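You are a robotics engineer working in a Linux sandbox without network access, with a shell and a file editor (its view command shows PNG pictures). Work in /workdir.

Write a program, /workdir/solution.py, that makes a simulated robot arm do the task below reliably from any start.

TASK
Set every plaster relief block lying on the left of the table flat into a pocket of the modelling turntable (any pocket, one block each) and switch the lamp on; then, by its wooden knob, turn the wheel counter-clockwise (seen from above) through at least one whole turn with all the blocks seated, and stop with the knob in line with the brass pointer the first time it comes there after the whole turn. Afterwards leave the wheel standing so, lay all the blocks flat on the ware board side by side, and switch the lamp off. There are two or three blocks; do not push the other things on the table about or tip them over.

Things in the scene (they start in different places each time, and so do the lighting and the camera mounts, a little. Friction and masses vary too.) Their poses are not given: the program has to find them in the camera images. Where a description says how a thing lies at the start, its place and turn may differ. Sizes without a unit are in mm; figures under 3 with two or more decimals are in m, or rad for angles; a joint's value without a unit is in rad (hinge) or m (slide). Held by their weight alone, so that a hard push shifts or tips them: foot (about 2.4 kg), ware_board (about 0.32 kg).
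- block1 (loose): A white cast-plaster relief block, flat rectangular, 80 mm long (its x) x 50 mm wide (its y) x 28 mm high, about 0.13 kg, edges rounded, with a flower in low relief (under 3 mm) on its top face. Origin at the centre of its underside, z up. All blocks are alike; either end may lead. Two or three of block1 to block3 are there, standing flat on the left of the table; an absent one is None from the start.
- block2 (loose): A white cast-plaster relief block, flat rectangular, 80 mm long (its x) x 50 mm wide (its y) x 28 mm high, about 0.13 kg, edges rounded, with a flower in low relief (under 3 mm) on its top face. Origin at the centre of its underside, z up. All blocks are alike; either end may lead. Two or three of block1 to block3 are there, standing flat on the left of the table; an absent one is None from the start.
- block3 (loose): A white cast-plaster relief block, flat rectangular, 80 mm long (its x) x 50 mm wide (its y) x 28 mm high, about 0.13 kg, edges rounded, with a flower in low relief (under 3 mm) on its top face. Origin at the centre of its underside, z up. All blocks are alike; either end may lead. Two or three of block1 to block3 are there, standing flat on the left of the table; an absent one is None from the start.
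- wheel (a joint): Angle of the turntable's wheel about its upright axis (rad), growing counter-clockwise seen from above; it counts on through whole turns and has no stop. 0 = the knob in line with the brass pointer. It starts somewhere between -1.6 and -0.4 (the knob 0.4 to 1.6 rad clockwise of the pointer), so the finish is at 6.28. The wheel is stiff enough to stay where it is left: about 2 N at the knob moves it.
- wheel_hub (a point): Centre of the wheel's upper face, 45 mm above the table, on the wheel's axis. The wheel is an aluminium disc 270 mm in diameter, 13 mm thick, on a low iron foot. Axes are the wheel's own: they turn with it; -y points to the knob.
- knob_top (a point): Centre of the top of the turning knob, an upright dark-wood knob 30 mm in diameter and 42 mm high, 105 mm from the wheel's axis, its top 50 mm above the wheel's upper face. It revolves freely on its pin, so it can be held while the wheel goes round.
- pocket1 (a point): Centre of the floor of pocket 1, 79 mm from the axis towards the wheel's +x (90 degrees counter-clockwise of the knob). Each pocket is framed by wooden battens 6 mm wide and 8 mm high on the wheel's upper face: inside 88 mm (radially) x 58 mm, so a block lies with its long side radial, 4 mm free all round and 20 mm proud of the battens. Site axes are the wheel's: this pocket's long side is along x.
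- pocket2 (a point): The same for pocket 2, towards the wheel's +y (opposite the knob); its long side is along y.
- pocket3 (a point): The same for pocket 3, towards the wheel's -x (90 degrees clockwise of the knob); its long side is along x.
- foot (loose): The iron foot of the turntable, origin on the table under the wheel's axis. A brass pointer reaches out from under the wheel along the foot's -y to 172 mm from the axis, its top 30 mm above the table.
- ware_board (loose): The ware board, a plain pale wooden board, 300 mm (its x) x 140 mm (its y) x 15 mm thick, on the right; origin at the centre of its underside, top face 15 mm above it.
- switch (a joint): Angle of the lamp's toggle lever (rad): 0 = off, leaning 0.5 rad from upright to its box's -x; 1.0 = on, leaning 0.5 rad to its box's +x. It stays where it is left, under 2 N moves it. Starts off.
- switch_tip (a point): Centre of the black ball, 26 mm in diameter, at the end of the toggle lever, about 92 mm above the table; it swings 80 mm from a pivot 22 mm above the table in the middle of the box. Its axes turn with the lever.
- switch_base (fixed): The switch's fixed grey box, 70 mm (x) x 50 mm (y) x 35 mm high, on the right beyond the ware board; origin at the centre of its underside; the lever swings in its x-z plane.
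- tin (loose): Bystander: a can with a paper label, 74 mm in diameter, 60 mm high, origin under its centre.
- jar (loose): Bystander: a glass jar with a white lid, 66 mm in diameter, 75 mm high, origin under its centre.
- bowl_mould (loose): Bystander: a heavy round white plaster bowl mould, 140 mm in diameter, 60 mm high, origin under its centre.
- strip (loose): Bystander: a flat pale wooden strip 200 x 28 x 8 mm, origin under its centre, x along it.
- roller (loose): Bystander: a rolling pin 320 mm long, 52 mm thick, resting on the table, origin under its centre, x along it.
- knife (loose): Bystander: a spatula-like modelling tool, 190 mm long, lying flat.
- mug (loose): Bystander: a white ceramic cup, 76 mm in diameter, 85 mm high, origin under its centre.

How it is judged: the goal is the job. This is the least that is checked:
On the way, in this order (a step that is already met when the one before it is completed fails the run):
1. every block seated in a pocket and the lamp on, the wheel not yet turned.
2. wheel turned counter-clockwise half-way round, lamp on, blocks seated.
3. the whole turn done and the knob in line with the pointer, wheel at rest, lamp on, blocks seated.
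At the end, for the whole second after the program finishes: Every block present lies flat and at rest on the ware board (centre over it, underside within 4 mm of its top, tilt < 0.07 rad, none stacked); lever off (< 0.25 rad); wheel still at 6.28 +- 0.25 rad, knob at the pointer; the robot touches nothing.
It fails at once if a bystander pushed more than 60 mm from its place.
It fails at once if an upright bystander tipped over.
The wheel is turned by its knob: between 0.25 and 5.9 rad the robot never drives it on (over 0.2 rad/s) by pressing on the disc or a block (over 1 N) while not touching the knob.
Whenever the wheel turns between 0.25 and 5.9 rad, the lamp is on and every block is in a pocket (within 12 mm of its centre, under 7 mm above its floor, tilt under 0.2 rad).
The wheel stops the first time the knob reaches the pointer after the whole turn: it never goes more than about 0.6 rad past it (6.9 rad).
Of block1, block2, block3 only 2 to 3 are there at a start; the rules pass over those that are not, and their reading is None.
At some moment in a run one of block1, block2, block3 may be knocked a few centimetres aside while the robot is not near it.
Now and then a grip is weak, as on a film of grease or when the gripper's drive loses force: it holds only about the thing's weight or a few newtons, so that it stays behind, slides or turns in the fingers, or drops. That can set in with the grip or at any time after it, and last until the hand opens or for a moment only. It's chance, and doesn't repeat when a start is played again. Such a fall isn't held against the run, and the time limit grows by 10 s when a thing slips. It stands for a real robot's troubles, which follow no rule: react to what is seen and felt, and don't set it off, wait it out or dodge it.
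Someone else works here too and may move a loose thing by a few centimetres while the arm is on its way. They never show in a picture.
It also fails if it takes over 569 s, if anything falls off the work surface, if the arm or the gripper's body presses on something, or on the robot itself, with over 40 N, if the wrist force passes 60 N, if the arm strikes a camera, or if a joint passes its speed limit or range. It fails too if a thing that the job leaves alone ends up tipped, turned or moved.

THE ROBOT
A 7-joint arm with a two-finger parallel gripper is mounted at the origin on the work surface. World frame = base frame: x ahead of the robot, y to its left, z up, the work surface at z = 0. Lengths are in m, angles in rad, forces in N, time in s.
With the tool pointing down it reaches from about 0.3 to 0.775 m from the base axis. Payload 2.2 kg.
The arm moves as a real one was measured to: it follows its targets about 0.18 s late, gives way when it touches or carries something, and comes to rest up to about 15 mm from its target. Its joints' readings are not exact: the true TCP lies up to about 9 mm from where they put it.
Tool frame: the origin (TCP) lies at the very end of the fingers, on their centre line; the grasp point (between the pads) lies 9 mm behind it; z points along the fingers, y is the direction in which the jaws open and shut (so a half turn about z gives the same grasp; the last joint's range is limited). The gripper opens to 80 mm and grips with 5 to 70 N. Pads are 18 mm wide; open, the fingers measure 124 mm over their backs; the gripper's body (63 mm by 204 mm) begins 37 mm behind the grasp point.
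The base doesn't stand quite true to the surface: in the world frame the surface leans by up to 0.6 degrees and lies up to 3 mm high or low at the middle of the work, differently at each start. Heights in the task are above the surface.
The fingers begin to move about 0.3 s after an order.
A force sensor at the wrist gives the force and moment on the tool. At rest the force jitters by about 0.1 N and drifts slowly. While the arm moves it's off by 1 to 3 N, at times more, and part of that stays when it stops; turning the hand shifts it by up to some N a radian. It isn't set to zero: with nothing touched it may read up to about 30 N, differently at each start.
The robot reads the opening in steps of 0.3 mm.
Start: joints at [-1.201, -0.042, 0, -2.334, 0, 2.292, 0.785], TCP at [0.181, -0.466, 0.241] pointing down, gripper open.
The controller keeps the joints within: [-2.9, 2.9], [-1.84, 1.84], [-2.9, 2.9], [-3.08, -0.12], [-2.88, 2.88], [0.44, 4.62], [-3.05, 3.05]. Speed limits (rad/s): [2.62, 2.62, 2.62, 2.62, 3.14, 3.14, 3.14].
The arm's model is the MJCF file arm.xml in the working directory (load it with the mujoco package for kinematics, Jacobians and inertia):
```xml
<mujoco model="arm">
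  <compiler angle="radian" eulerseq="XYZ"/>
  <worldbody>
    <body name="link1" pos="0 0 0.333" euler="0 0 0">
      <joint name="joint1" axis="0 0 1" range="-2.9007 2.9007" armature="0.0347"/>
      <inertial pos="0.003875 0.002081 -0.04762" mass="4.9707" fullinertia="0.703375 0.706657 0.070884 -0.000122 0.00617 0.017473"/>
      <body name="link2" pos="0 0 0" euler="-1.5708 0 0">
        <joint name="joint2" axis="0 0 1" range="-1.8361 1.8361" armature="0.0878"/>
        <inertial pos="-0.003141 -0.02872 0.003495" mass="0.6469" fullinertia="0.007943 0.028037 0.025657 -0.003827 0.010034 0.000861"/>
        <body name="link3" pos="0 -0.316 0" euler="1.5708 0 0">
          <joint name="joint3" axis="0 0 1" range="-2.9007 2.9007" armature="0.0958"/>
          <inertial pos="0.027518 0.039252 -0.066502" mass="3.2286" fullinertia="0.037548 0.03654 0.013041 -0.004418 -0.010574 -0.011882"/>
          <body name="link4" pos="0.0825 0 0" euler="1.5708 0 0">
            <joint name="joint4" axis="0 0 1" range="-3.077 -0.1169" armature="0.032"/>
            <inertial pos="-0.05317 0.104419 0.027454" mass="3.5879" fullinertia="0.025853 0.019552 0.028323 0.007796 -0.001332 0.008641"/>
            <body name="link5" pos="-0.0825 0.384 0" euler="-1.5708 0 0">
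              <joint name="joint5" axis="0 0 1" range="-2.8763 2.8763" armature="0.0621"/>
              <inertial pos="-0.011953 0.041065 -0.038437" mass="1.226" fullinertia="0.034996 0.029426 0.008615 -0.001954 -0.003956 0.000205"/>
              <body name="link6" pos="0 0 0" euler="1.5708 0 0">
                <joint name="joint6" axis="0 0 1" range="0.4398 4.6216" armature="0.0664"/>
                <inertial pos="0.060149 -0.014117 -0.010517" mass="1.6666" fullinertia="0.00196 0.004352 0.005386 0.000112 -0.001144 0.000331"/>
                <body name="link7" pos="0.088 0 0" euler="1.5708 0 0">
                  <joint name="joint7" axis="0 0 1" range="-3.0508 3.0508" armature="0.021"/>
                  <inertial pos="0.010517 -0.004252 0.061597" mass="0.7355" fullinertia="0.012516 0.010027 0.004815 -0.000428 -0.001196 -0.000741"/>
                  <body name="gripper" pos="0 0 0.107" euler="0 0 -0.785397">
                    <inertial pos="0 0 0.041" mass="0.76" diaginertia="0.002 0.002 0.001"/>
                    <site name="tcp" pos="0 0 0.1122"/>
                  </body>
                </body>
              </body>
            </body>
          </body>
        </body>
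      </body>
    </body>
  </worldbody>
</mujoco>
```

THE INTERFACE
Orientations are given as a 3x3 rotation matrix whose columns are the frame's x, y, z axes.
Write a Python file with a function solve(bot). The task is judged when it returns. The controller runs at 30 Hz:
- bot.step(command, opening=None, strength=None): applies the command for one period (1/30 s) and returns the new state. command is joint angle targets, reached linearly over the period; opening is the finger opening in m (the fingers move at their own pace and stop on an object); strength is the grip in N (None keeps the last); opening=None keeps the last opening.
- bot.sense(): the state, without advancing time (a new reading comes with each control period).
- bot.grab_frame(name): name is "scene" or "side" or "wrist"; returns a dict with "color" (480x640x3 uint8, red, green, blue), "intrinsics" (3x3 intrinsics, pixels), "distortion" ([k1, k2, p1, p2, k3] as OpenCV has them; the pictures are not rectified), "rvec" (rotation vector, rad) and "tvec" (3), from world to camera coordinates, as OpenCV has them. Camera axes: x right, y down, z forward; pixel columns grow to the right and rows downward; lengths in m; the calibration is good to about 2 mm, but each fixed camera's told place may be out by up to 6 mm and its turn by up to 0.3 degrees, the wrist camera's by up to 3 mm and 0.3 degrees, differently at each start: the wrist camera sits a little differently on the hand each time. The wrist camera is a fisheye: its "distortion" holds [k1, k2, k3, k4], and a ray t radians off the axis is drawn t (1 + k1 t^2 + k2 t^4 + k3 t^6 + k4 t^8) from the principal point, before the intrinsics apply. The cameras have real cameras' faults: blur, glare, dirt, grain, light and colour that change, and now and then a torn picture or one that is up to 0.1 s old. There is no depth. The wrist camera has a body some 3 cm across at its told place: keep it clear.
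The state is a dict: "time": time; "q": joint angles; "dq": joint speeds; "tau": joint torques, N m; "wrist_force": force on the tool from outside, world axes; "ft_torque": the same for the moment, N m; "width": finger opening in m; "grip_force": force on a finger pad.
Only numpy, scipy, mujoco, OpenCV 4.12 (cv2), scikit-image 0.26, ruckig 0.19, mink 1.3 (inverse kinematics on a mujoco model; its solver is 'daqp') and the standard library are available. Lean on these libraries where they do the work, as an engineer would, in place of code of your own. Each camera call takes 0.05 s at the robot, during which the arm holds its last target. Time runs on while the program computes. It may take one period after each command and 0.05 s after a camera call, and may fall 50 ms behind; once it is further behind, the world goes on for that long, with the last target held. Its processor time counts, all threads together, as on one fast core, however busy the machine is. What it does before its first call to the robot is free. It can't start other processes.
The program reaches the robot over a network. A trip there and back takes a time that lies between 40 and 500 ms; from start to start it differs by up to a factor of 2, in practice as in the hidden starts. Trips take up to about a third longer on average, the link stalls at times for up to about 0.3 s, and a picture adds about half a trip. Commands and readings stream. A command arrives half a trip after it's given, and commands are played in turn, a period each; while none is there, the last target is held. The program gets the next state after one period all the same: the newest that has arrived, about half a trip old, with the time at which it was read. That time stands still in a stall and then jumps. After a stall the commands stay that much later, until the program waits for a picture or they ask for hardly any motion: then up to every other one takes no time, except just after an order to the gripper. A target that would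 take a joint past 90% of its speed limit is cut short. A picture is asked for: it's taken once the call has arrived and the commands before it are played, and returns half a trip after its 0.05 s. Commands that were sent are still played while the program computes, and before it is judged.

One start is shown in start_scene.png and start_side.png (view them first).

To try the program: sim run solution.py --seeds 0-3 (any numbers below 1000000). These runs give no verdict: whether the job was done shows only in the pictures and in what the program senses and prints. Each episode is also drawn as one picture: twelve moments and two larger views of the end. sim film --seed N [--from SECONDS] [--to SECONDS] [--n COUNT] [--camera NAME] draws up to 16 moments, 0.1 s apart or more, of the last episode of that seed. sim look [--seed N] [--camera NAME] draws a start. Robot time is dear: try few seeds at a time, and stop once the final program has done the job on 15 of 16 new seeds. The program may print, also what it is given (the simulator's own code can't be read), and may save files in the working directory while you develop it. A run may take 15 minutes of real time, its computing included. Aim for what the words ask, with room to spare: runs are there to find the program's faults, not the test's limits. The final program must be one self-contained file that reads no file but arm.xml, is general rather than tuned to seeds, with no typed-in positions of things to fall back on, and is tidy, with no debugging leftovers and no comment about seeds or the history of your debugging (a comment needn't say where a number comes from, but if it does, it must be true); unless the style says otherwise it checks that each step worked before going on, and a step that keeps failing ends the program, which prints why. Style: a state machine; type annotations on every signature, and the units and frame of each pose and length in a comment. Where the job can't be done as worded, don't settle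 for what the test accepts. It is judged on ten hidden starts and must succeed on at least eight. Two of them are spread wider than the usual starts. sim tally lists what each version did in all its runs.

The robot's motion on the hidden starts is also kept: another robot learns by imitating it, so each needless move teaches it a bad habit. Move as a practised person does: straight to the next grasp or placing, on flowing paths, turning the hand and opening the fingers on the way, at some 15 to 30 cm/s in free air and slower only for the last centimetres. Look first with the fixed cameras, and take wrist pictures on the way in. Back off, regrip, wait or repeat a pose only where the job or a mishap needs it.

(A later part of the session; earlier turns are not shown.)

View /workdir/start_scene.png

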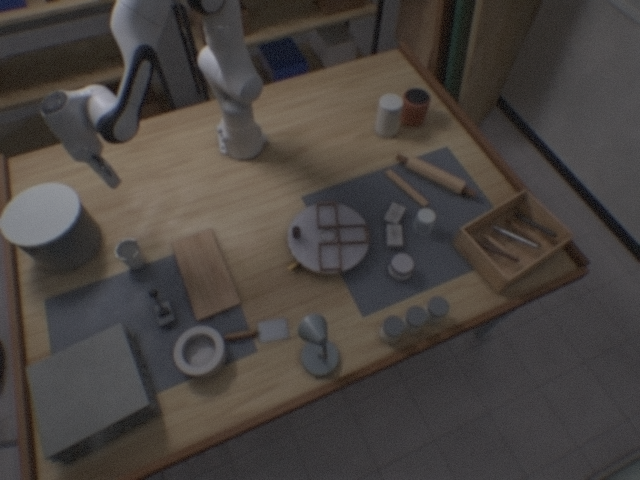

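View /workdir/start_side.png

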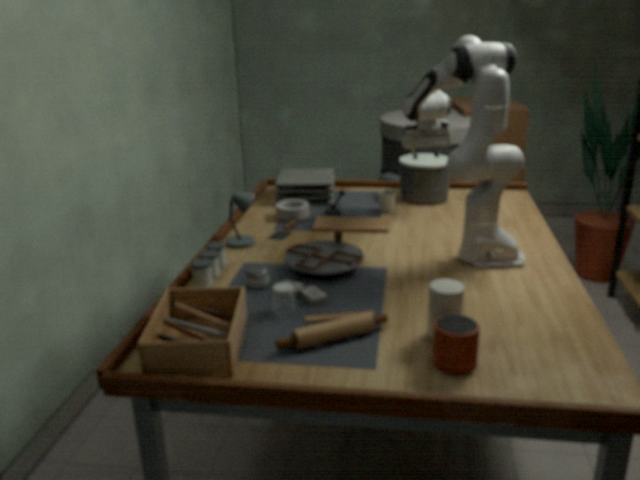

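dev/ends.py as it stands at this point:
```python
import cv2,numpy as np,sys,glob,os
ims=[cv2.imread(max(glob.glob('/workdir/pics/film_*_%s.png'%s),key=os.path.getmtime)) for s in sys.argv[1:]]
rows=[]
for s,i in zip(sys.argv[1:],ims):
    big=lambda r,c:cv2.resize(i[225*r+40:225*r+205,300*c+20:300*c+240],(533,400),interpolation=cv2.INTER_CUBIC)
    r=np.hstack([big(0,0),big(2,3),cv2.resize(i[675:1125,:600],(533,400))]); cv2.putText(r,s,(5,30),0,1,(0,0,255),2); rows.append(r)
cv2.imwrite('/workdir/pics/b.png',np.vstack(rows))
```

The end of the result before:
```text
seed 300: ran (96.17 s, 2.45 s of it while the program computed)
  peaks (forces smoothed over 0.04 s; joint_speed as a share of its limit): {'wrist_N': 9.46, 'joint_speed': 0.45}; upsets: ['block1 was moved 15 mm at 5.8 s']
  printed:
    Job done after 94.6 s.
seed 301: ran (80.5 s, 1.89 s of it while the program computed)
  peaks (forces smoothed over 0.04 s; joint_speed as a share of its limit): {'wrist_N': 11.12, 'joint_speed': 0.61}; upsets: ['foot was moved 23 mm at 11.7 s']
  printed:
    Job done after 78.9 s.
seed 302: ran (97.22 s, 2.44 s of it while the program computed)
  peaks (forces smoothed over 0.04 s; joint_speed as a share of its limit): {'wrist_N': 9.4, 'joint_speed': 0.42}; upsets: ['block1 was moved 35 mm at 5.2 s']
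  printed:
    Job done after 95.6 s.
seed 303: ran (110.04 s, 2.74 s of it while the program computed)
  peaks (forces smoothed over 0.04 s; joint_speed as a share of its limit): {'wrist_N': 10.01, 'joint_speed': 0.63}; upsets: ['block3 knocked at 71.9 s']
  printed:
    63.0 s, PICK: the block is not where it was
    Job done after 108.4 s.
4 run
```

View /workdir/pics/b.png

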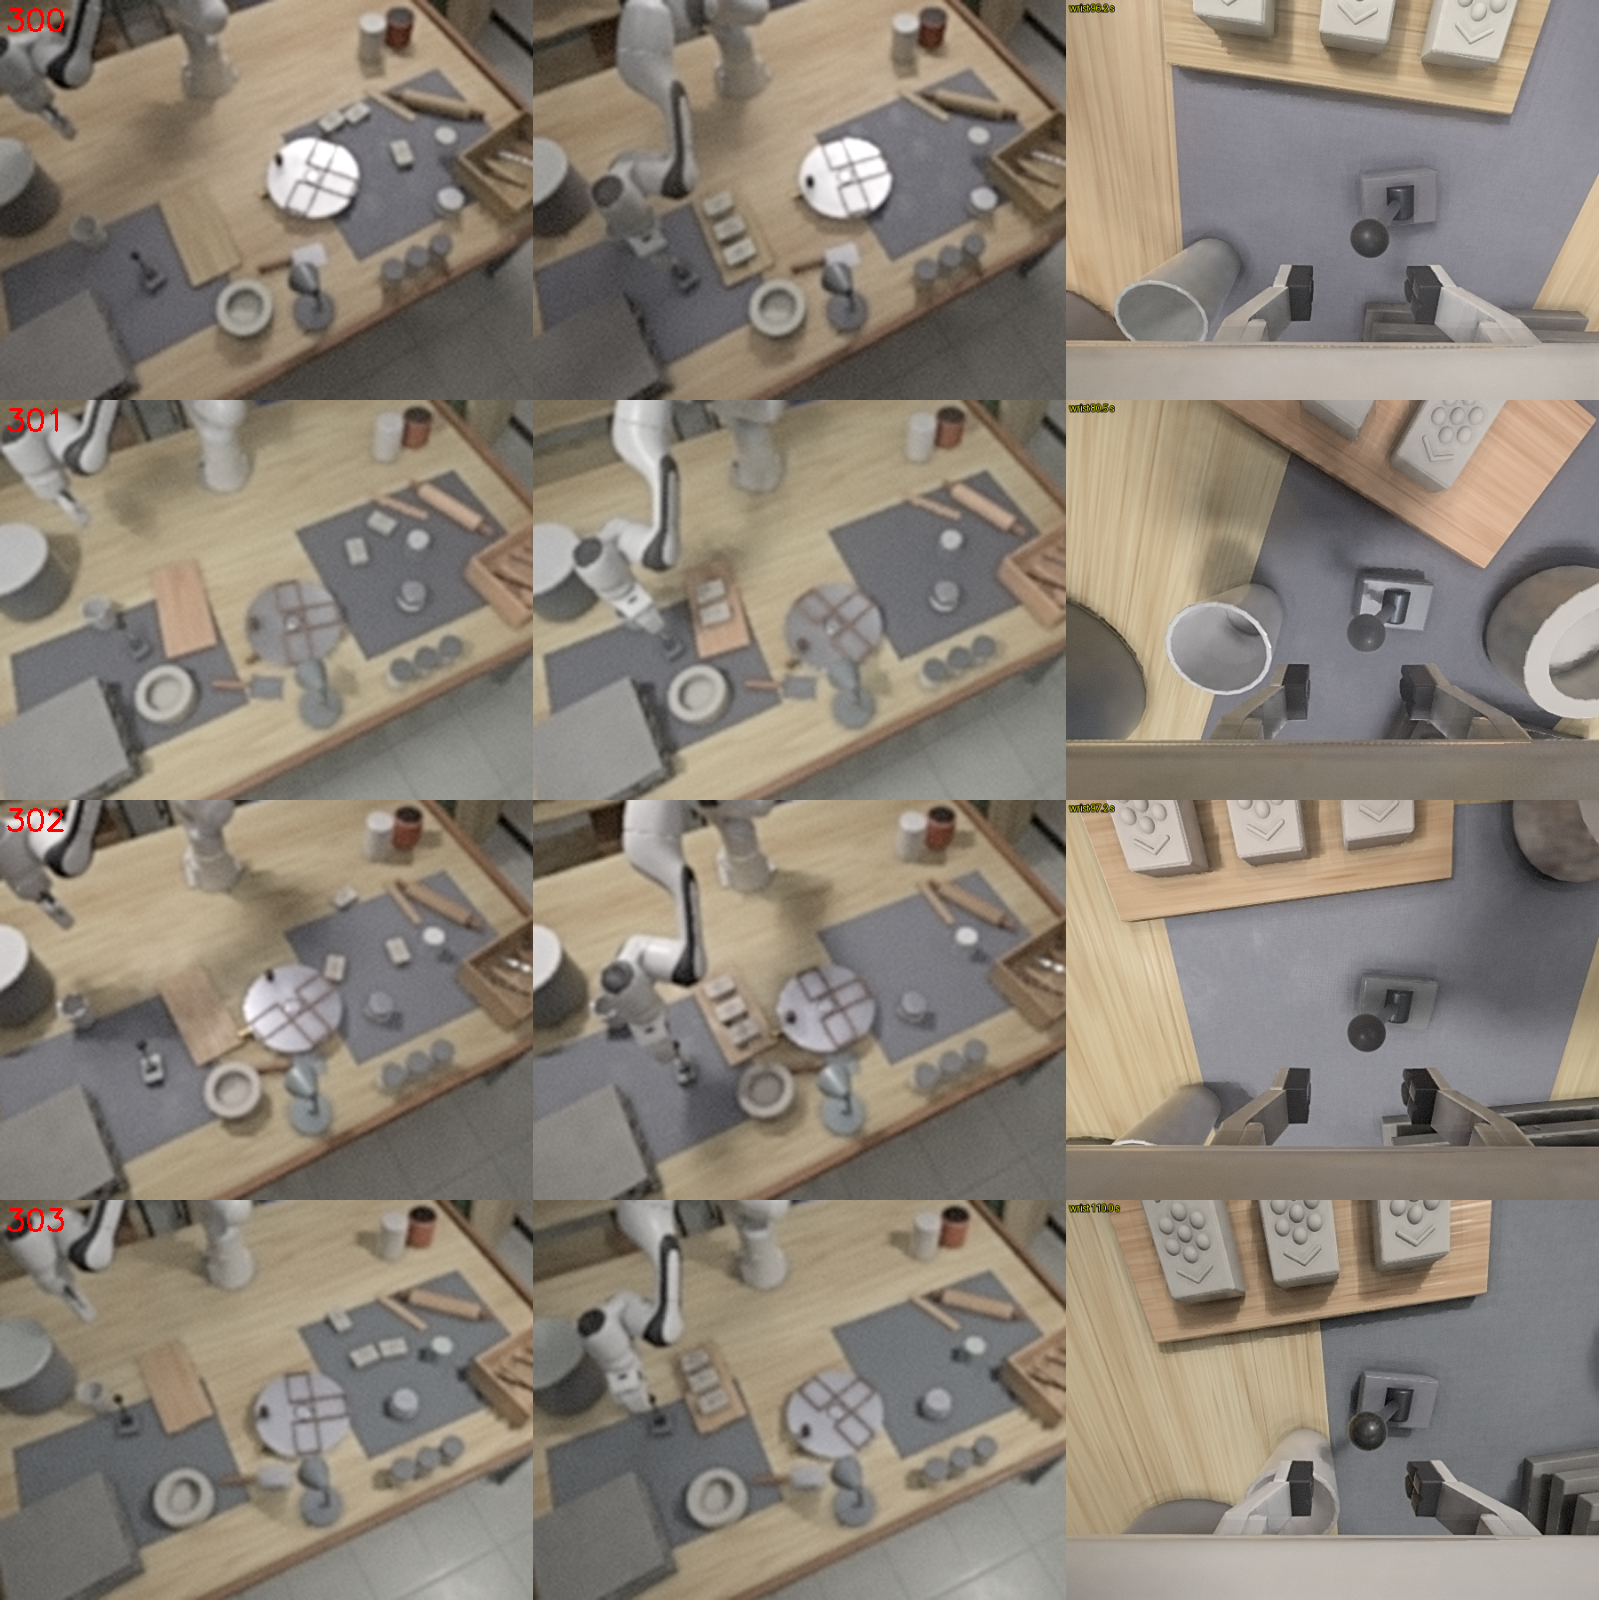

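```bash
cd /workdir; sim run solution.py --seeds 304-307 | grep -v drawn; python dev/ends.py 304 305 306 307
```

View /workdir/pics/b.png

```text
seed 304: ran (79.71 s, 2.12 s of it while the program computed)
  peaks (forces smoothed over 0.04 s; joint_speed as a share of its limit): {'wrist_N': 11.2, 'joint_speed': 0.59}
  printed:
    Job done after 78.0 s.
seed 305: ran (87.01 s, 2.12 s of it while the program computed)
  peaks (forces smoothed over 0.04 s; joint_speed as a share of its limit): {'wrist_N': 11.23, 'joint_speed': 0.46}; upsets: ['block1 was moved 32 mm at 6.6 s', 'block1 knocked at 29.0 s']
  printed:
    67.2 s, LAY: the block slipped out of the fingers
    Job done after 85.3 s.
seed 306: ran (97.39 s, 2.5 s of it while the program computed)
  peaks (forces smoothed over 0.04 s; joint_speed as a share of its limit): {'wrist_N': 8.98, 'joint_speed': 0.69}; upsets: ['block1 was moved 31 mm at 6.2 s']
  printed:
    Job done after 95.8 s.
seed 307: ran (81.78 s, 2.04 s of it while the program computed)
  peaks (forces smoothed over 0.04 s; joint_speed as a share of its limit): {'wrist_N': 11.68, 'joint_speed': 0.51}
  printed:
    14.2 s, SEAT: the block stopped 10 mm too high
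    Job done after 80.2 s.
4 run
```

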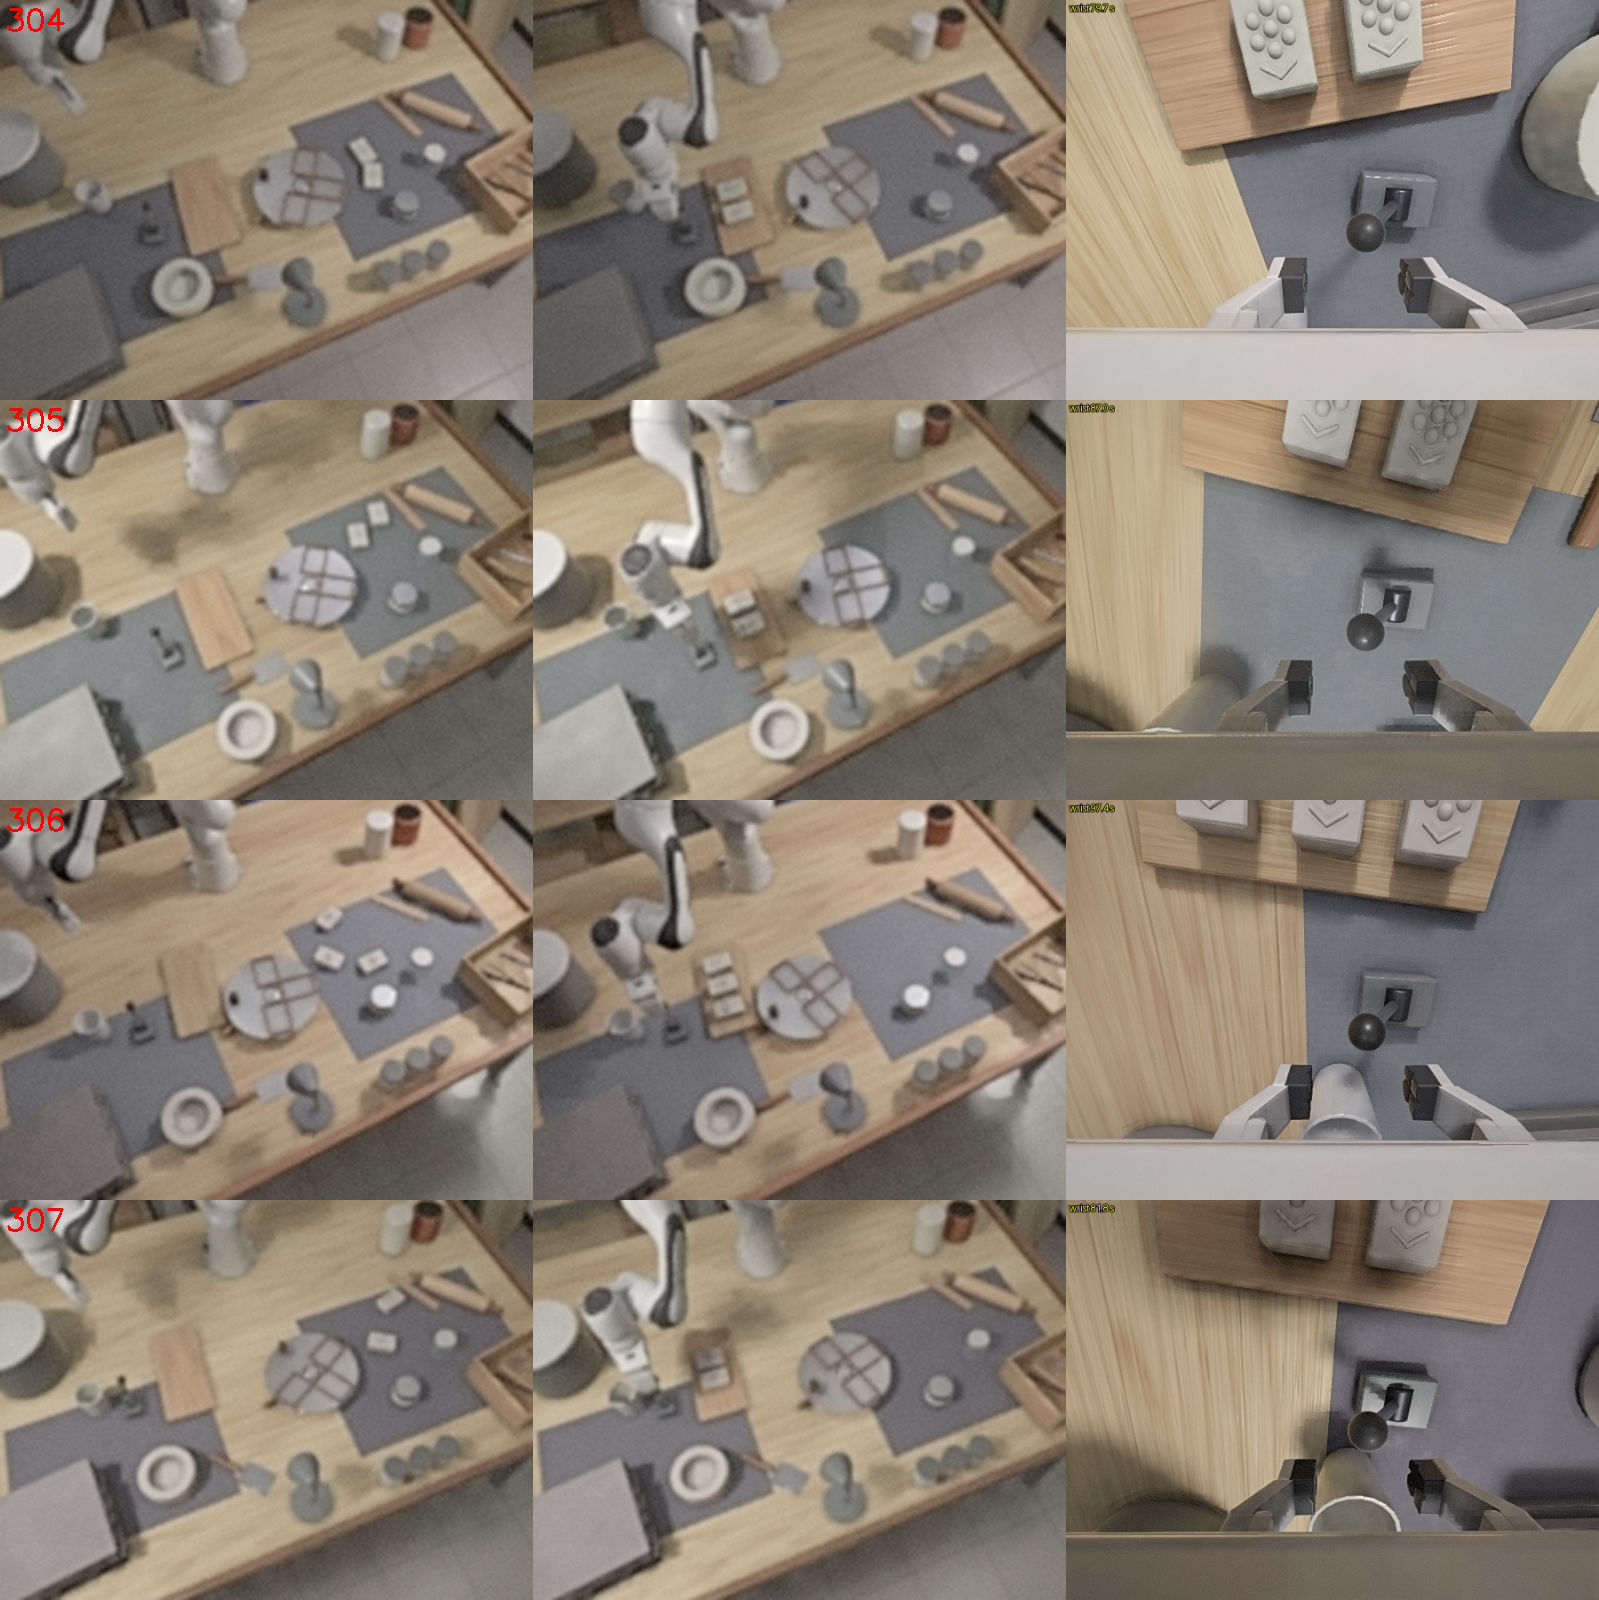

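```bash
cd /workdir; sim run solution.py --seeds 308-311 | grep -v drawn; python dev/ends.py 308 309 310 311
```

View /workdir/pics/b.png

```text
seed 308: ran (106.96 s, 2.96 s of it while the program computed)
  peaks (forces smoothed over 0.04 s; joint_speed as a share of its limit): {'wrist_N': 10.56, 'joint_speed': 0.7}; upsets: ['block1 was moved 21 mm at 5.3 s', 'block2 knocked at 69.1 s']
  printed:
    Job done after 105.4 s.
seed 309: ran (77.39 s, 1.96 s of it while the program computed)
  peaks (forces smoothed over 0.04 s; joint_speed as a share of its limit): {'wrist_N': 10.19, 'joint_speed': 0.4}; upsets: ['block1 knocked at 60.2 s']
  printed:
    24.3 s, SEAT: the block stopped 8 mm too high
    Job done after 75.8 s.
seed 310: ran (98.6 s, 2.67 s of it while the program computed)
  peaks (forces smoothed over 0.04 s; joint_speed as a share of its limit): {'wrist_N': 9.36, 'joint_speed': 0.68}
  printed:
    Job done after 97.0 s.
seed 311: ran (76.28 s, 2.17 s of it while the program computed)
  peaks (forces smoothed over 0.04 s; joint_speed as a share of its limit): {'wrist_N': 10.2, 'joint_speed': 0.64}; upsets: ['block1 knocked at 37.4 s']
  printed:
    Job done after 74.6 s.
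4 run
```

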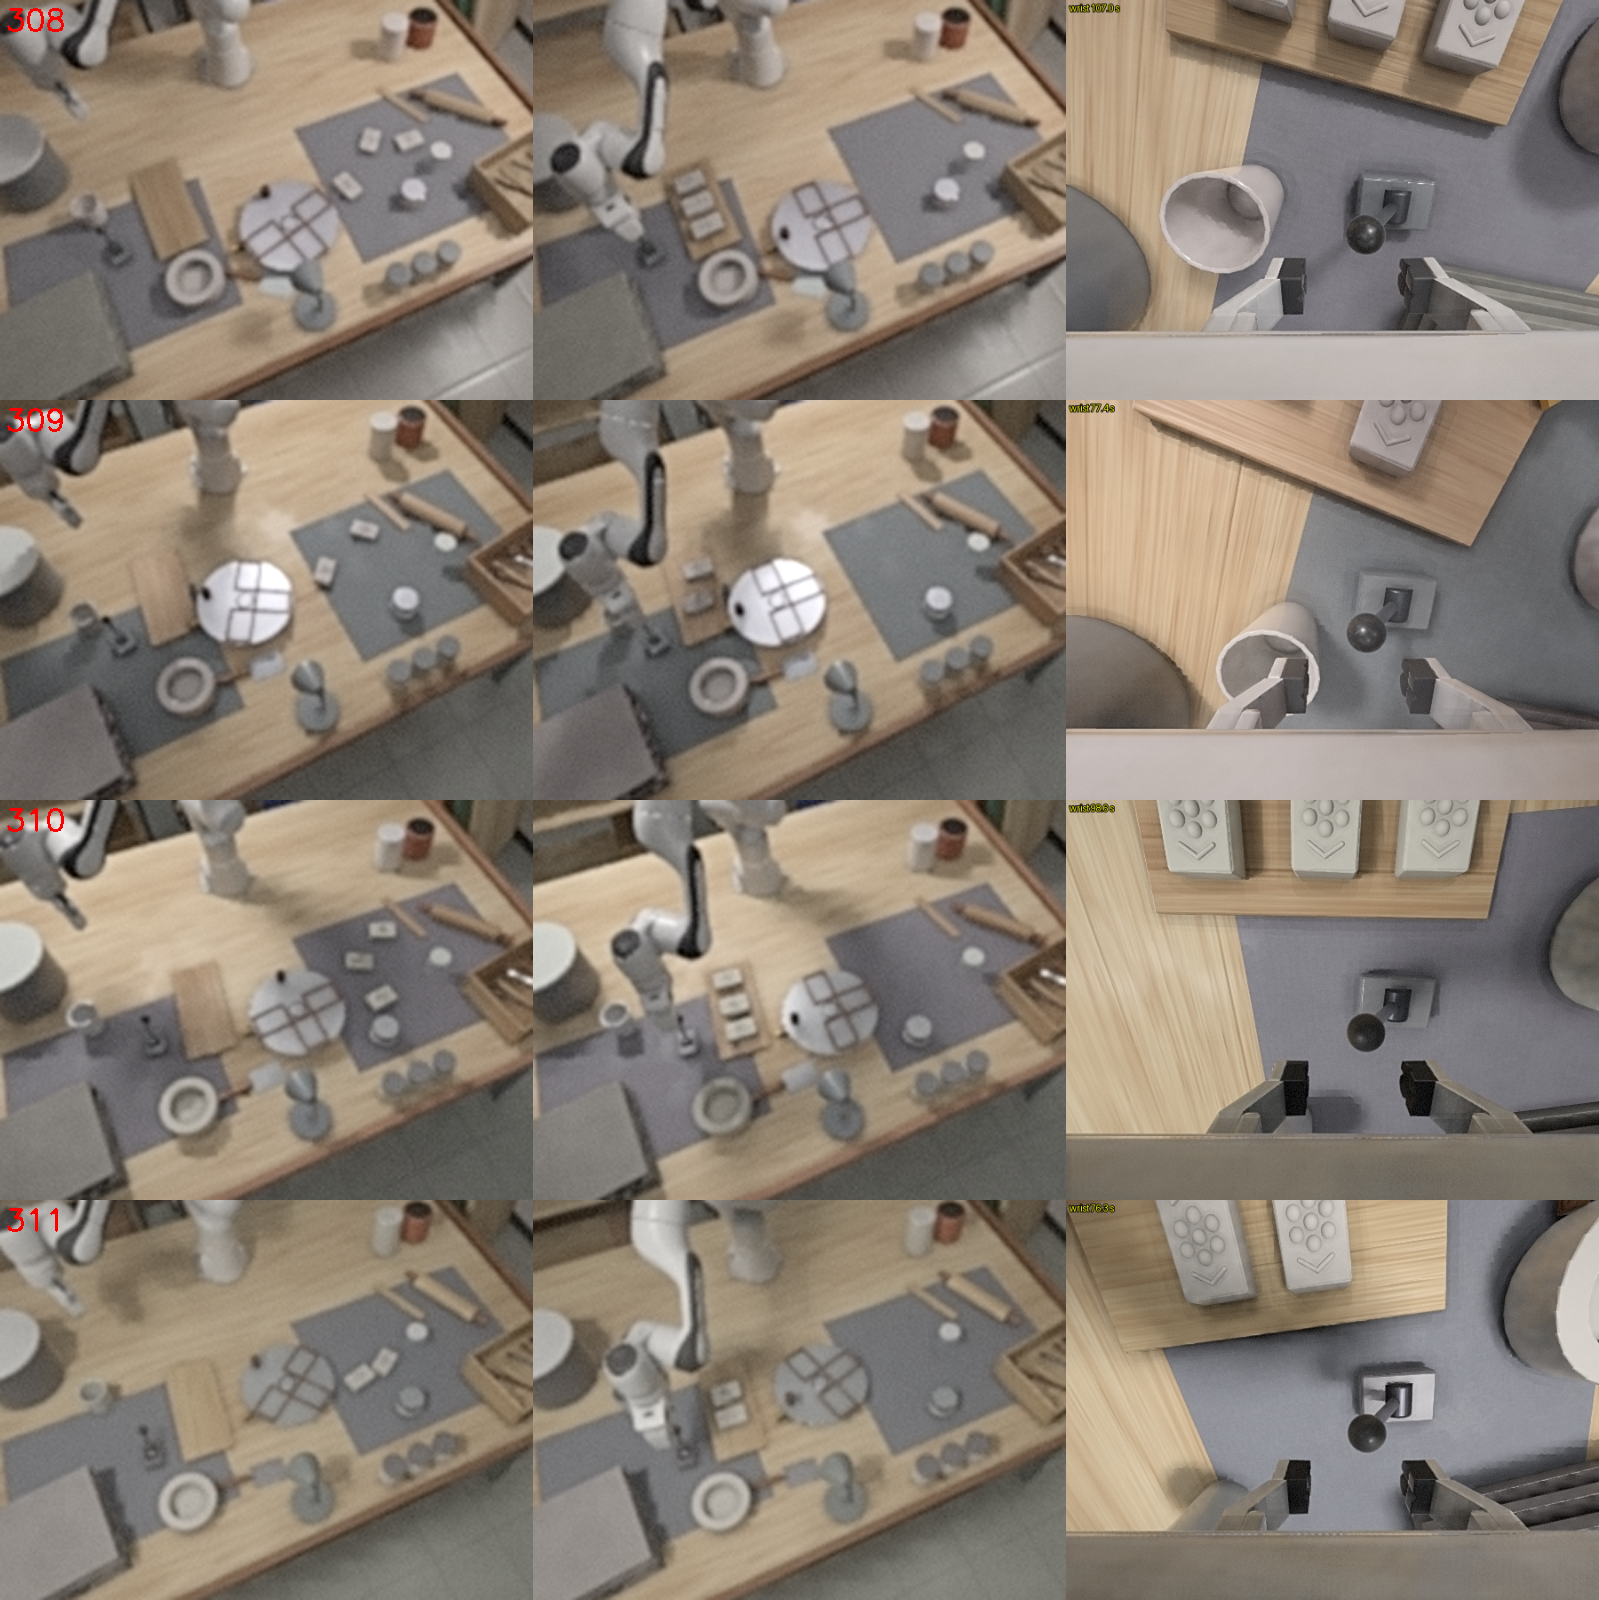

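```bash
cd /workdir; sim film --seed 311 --from 34 --to 50 --n 12 --camera wrist; sim film --seed 307 --from 11.5 --to 18.5 --n 12 --camera wrist; sim film --seed 309 --from 21.5 --to 28.5 --n 12 --camera wrist
```

```text
picture: /workdir/pics/part_1_311.png
picture: /workdir/pics/part_2_307.png
picture: /workdir/pics/part_3_309.png
```

View /workdir/pics/part_1_311.png

View /workdir/pics/part_2_307.png

View /workdir/pics/part_3_309.png

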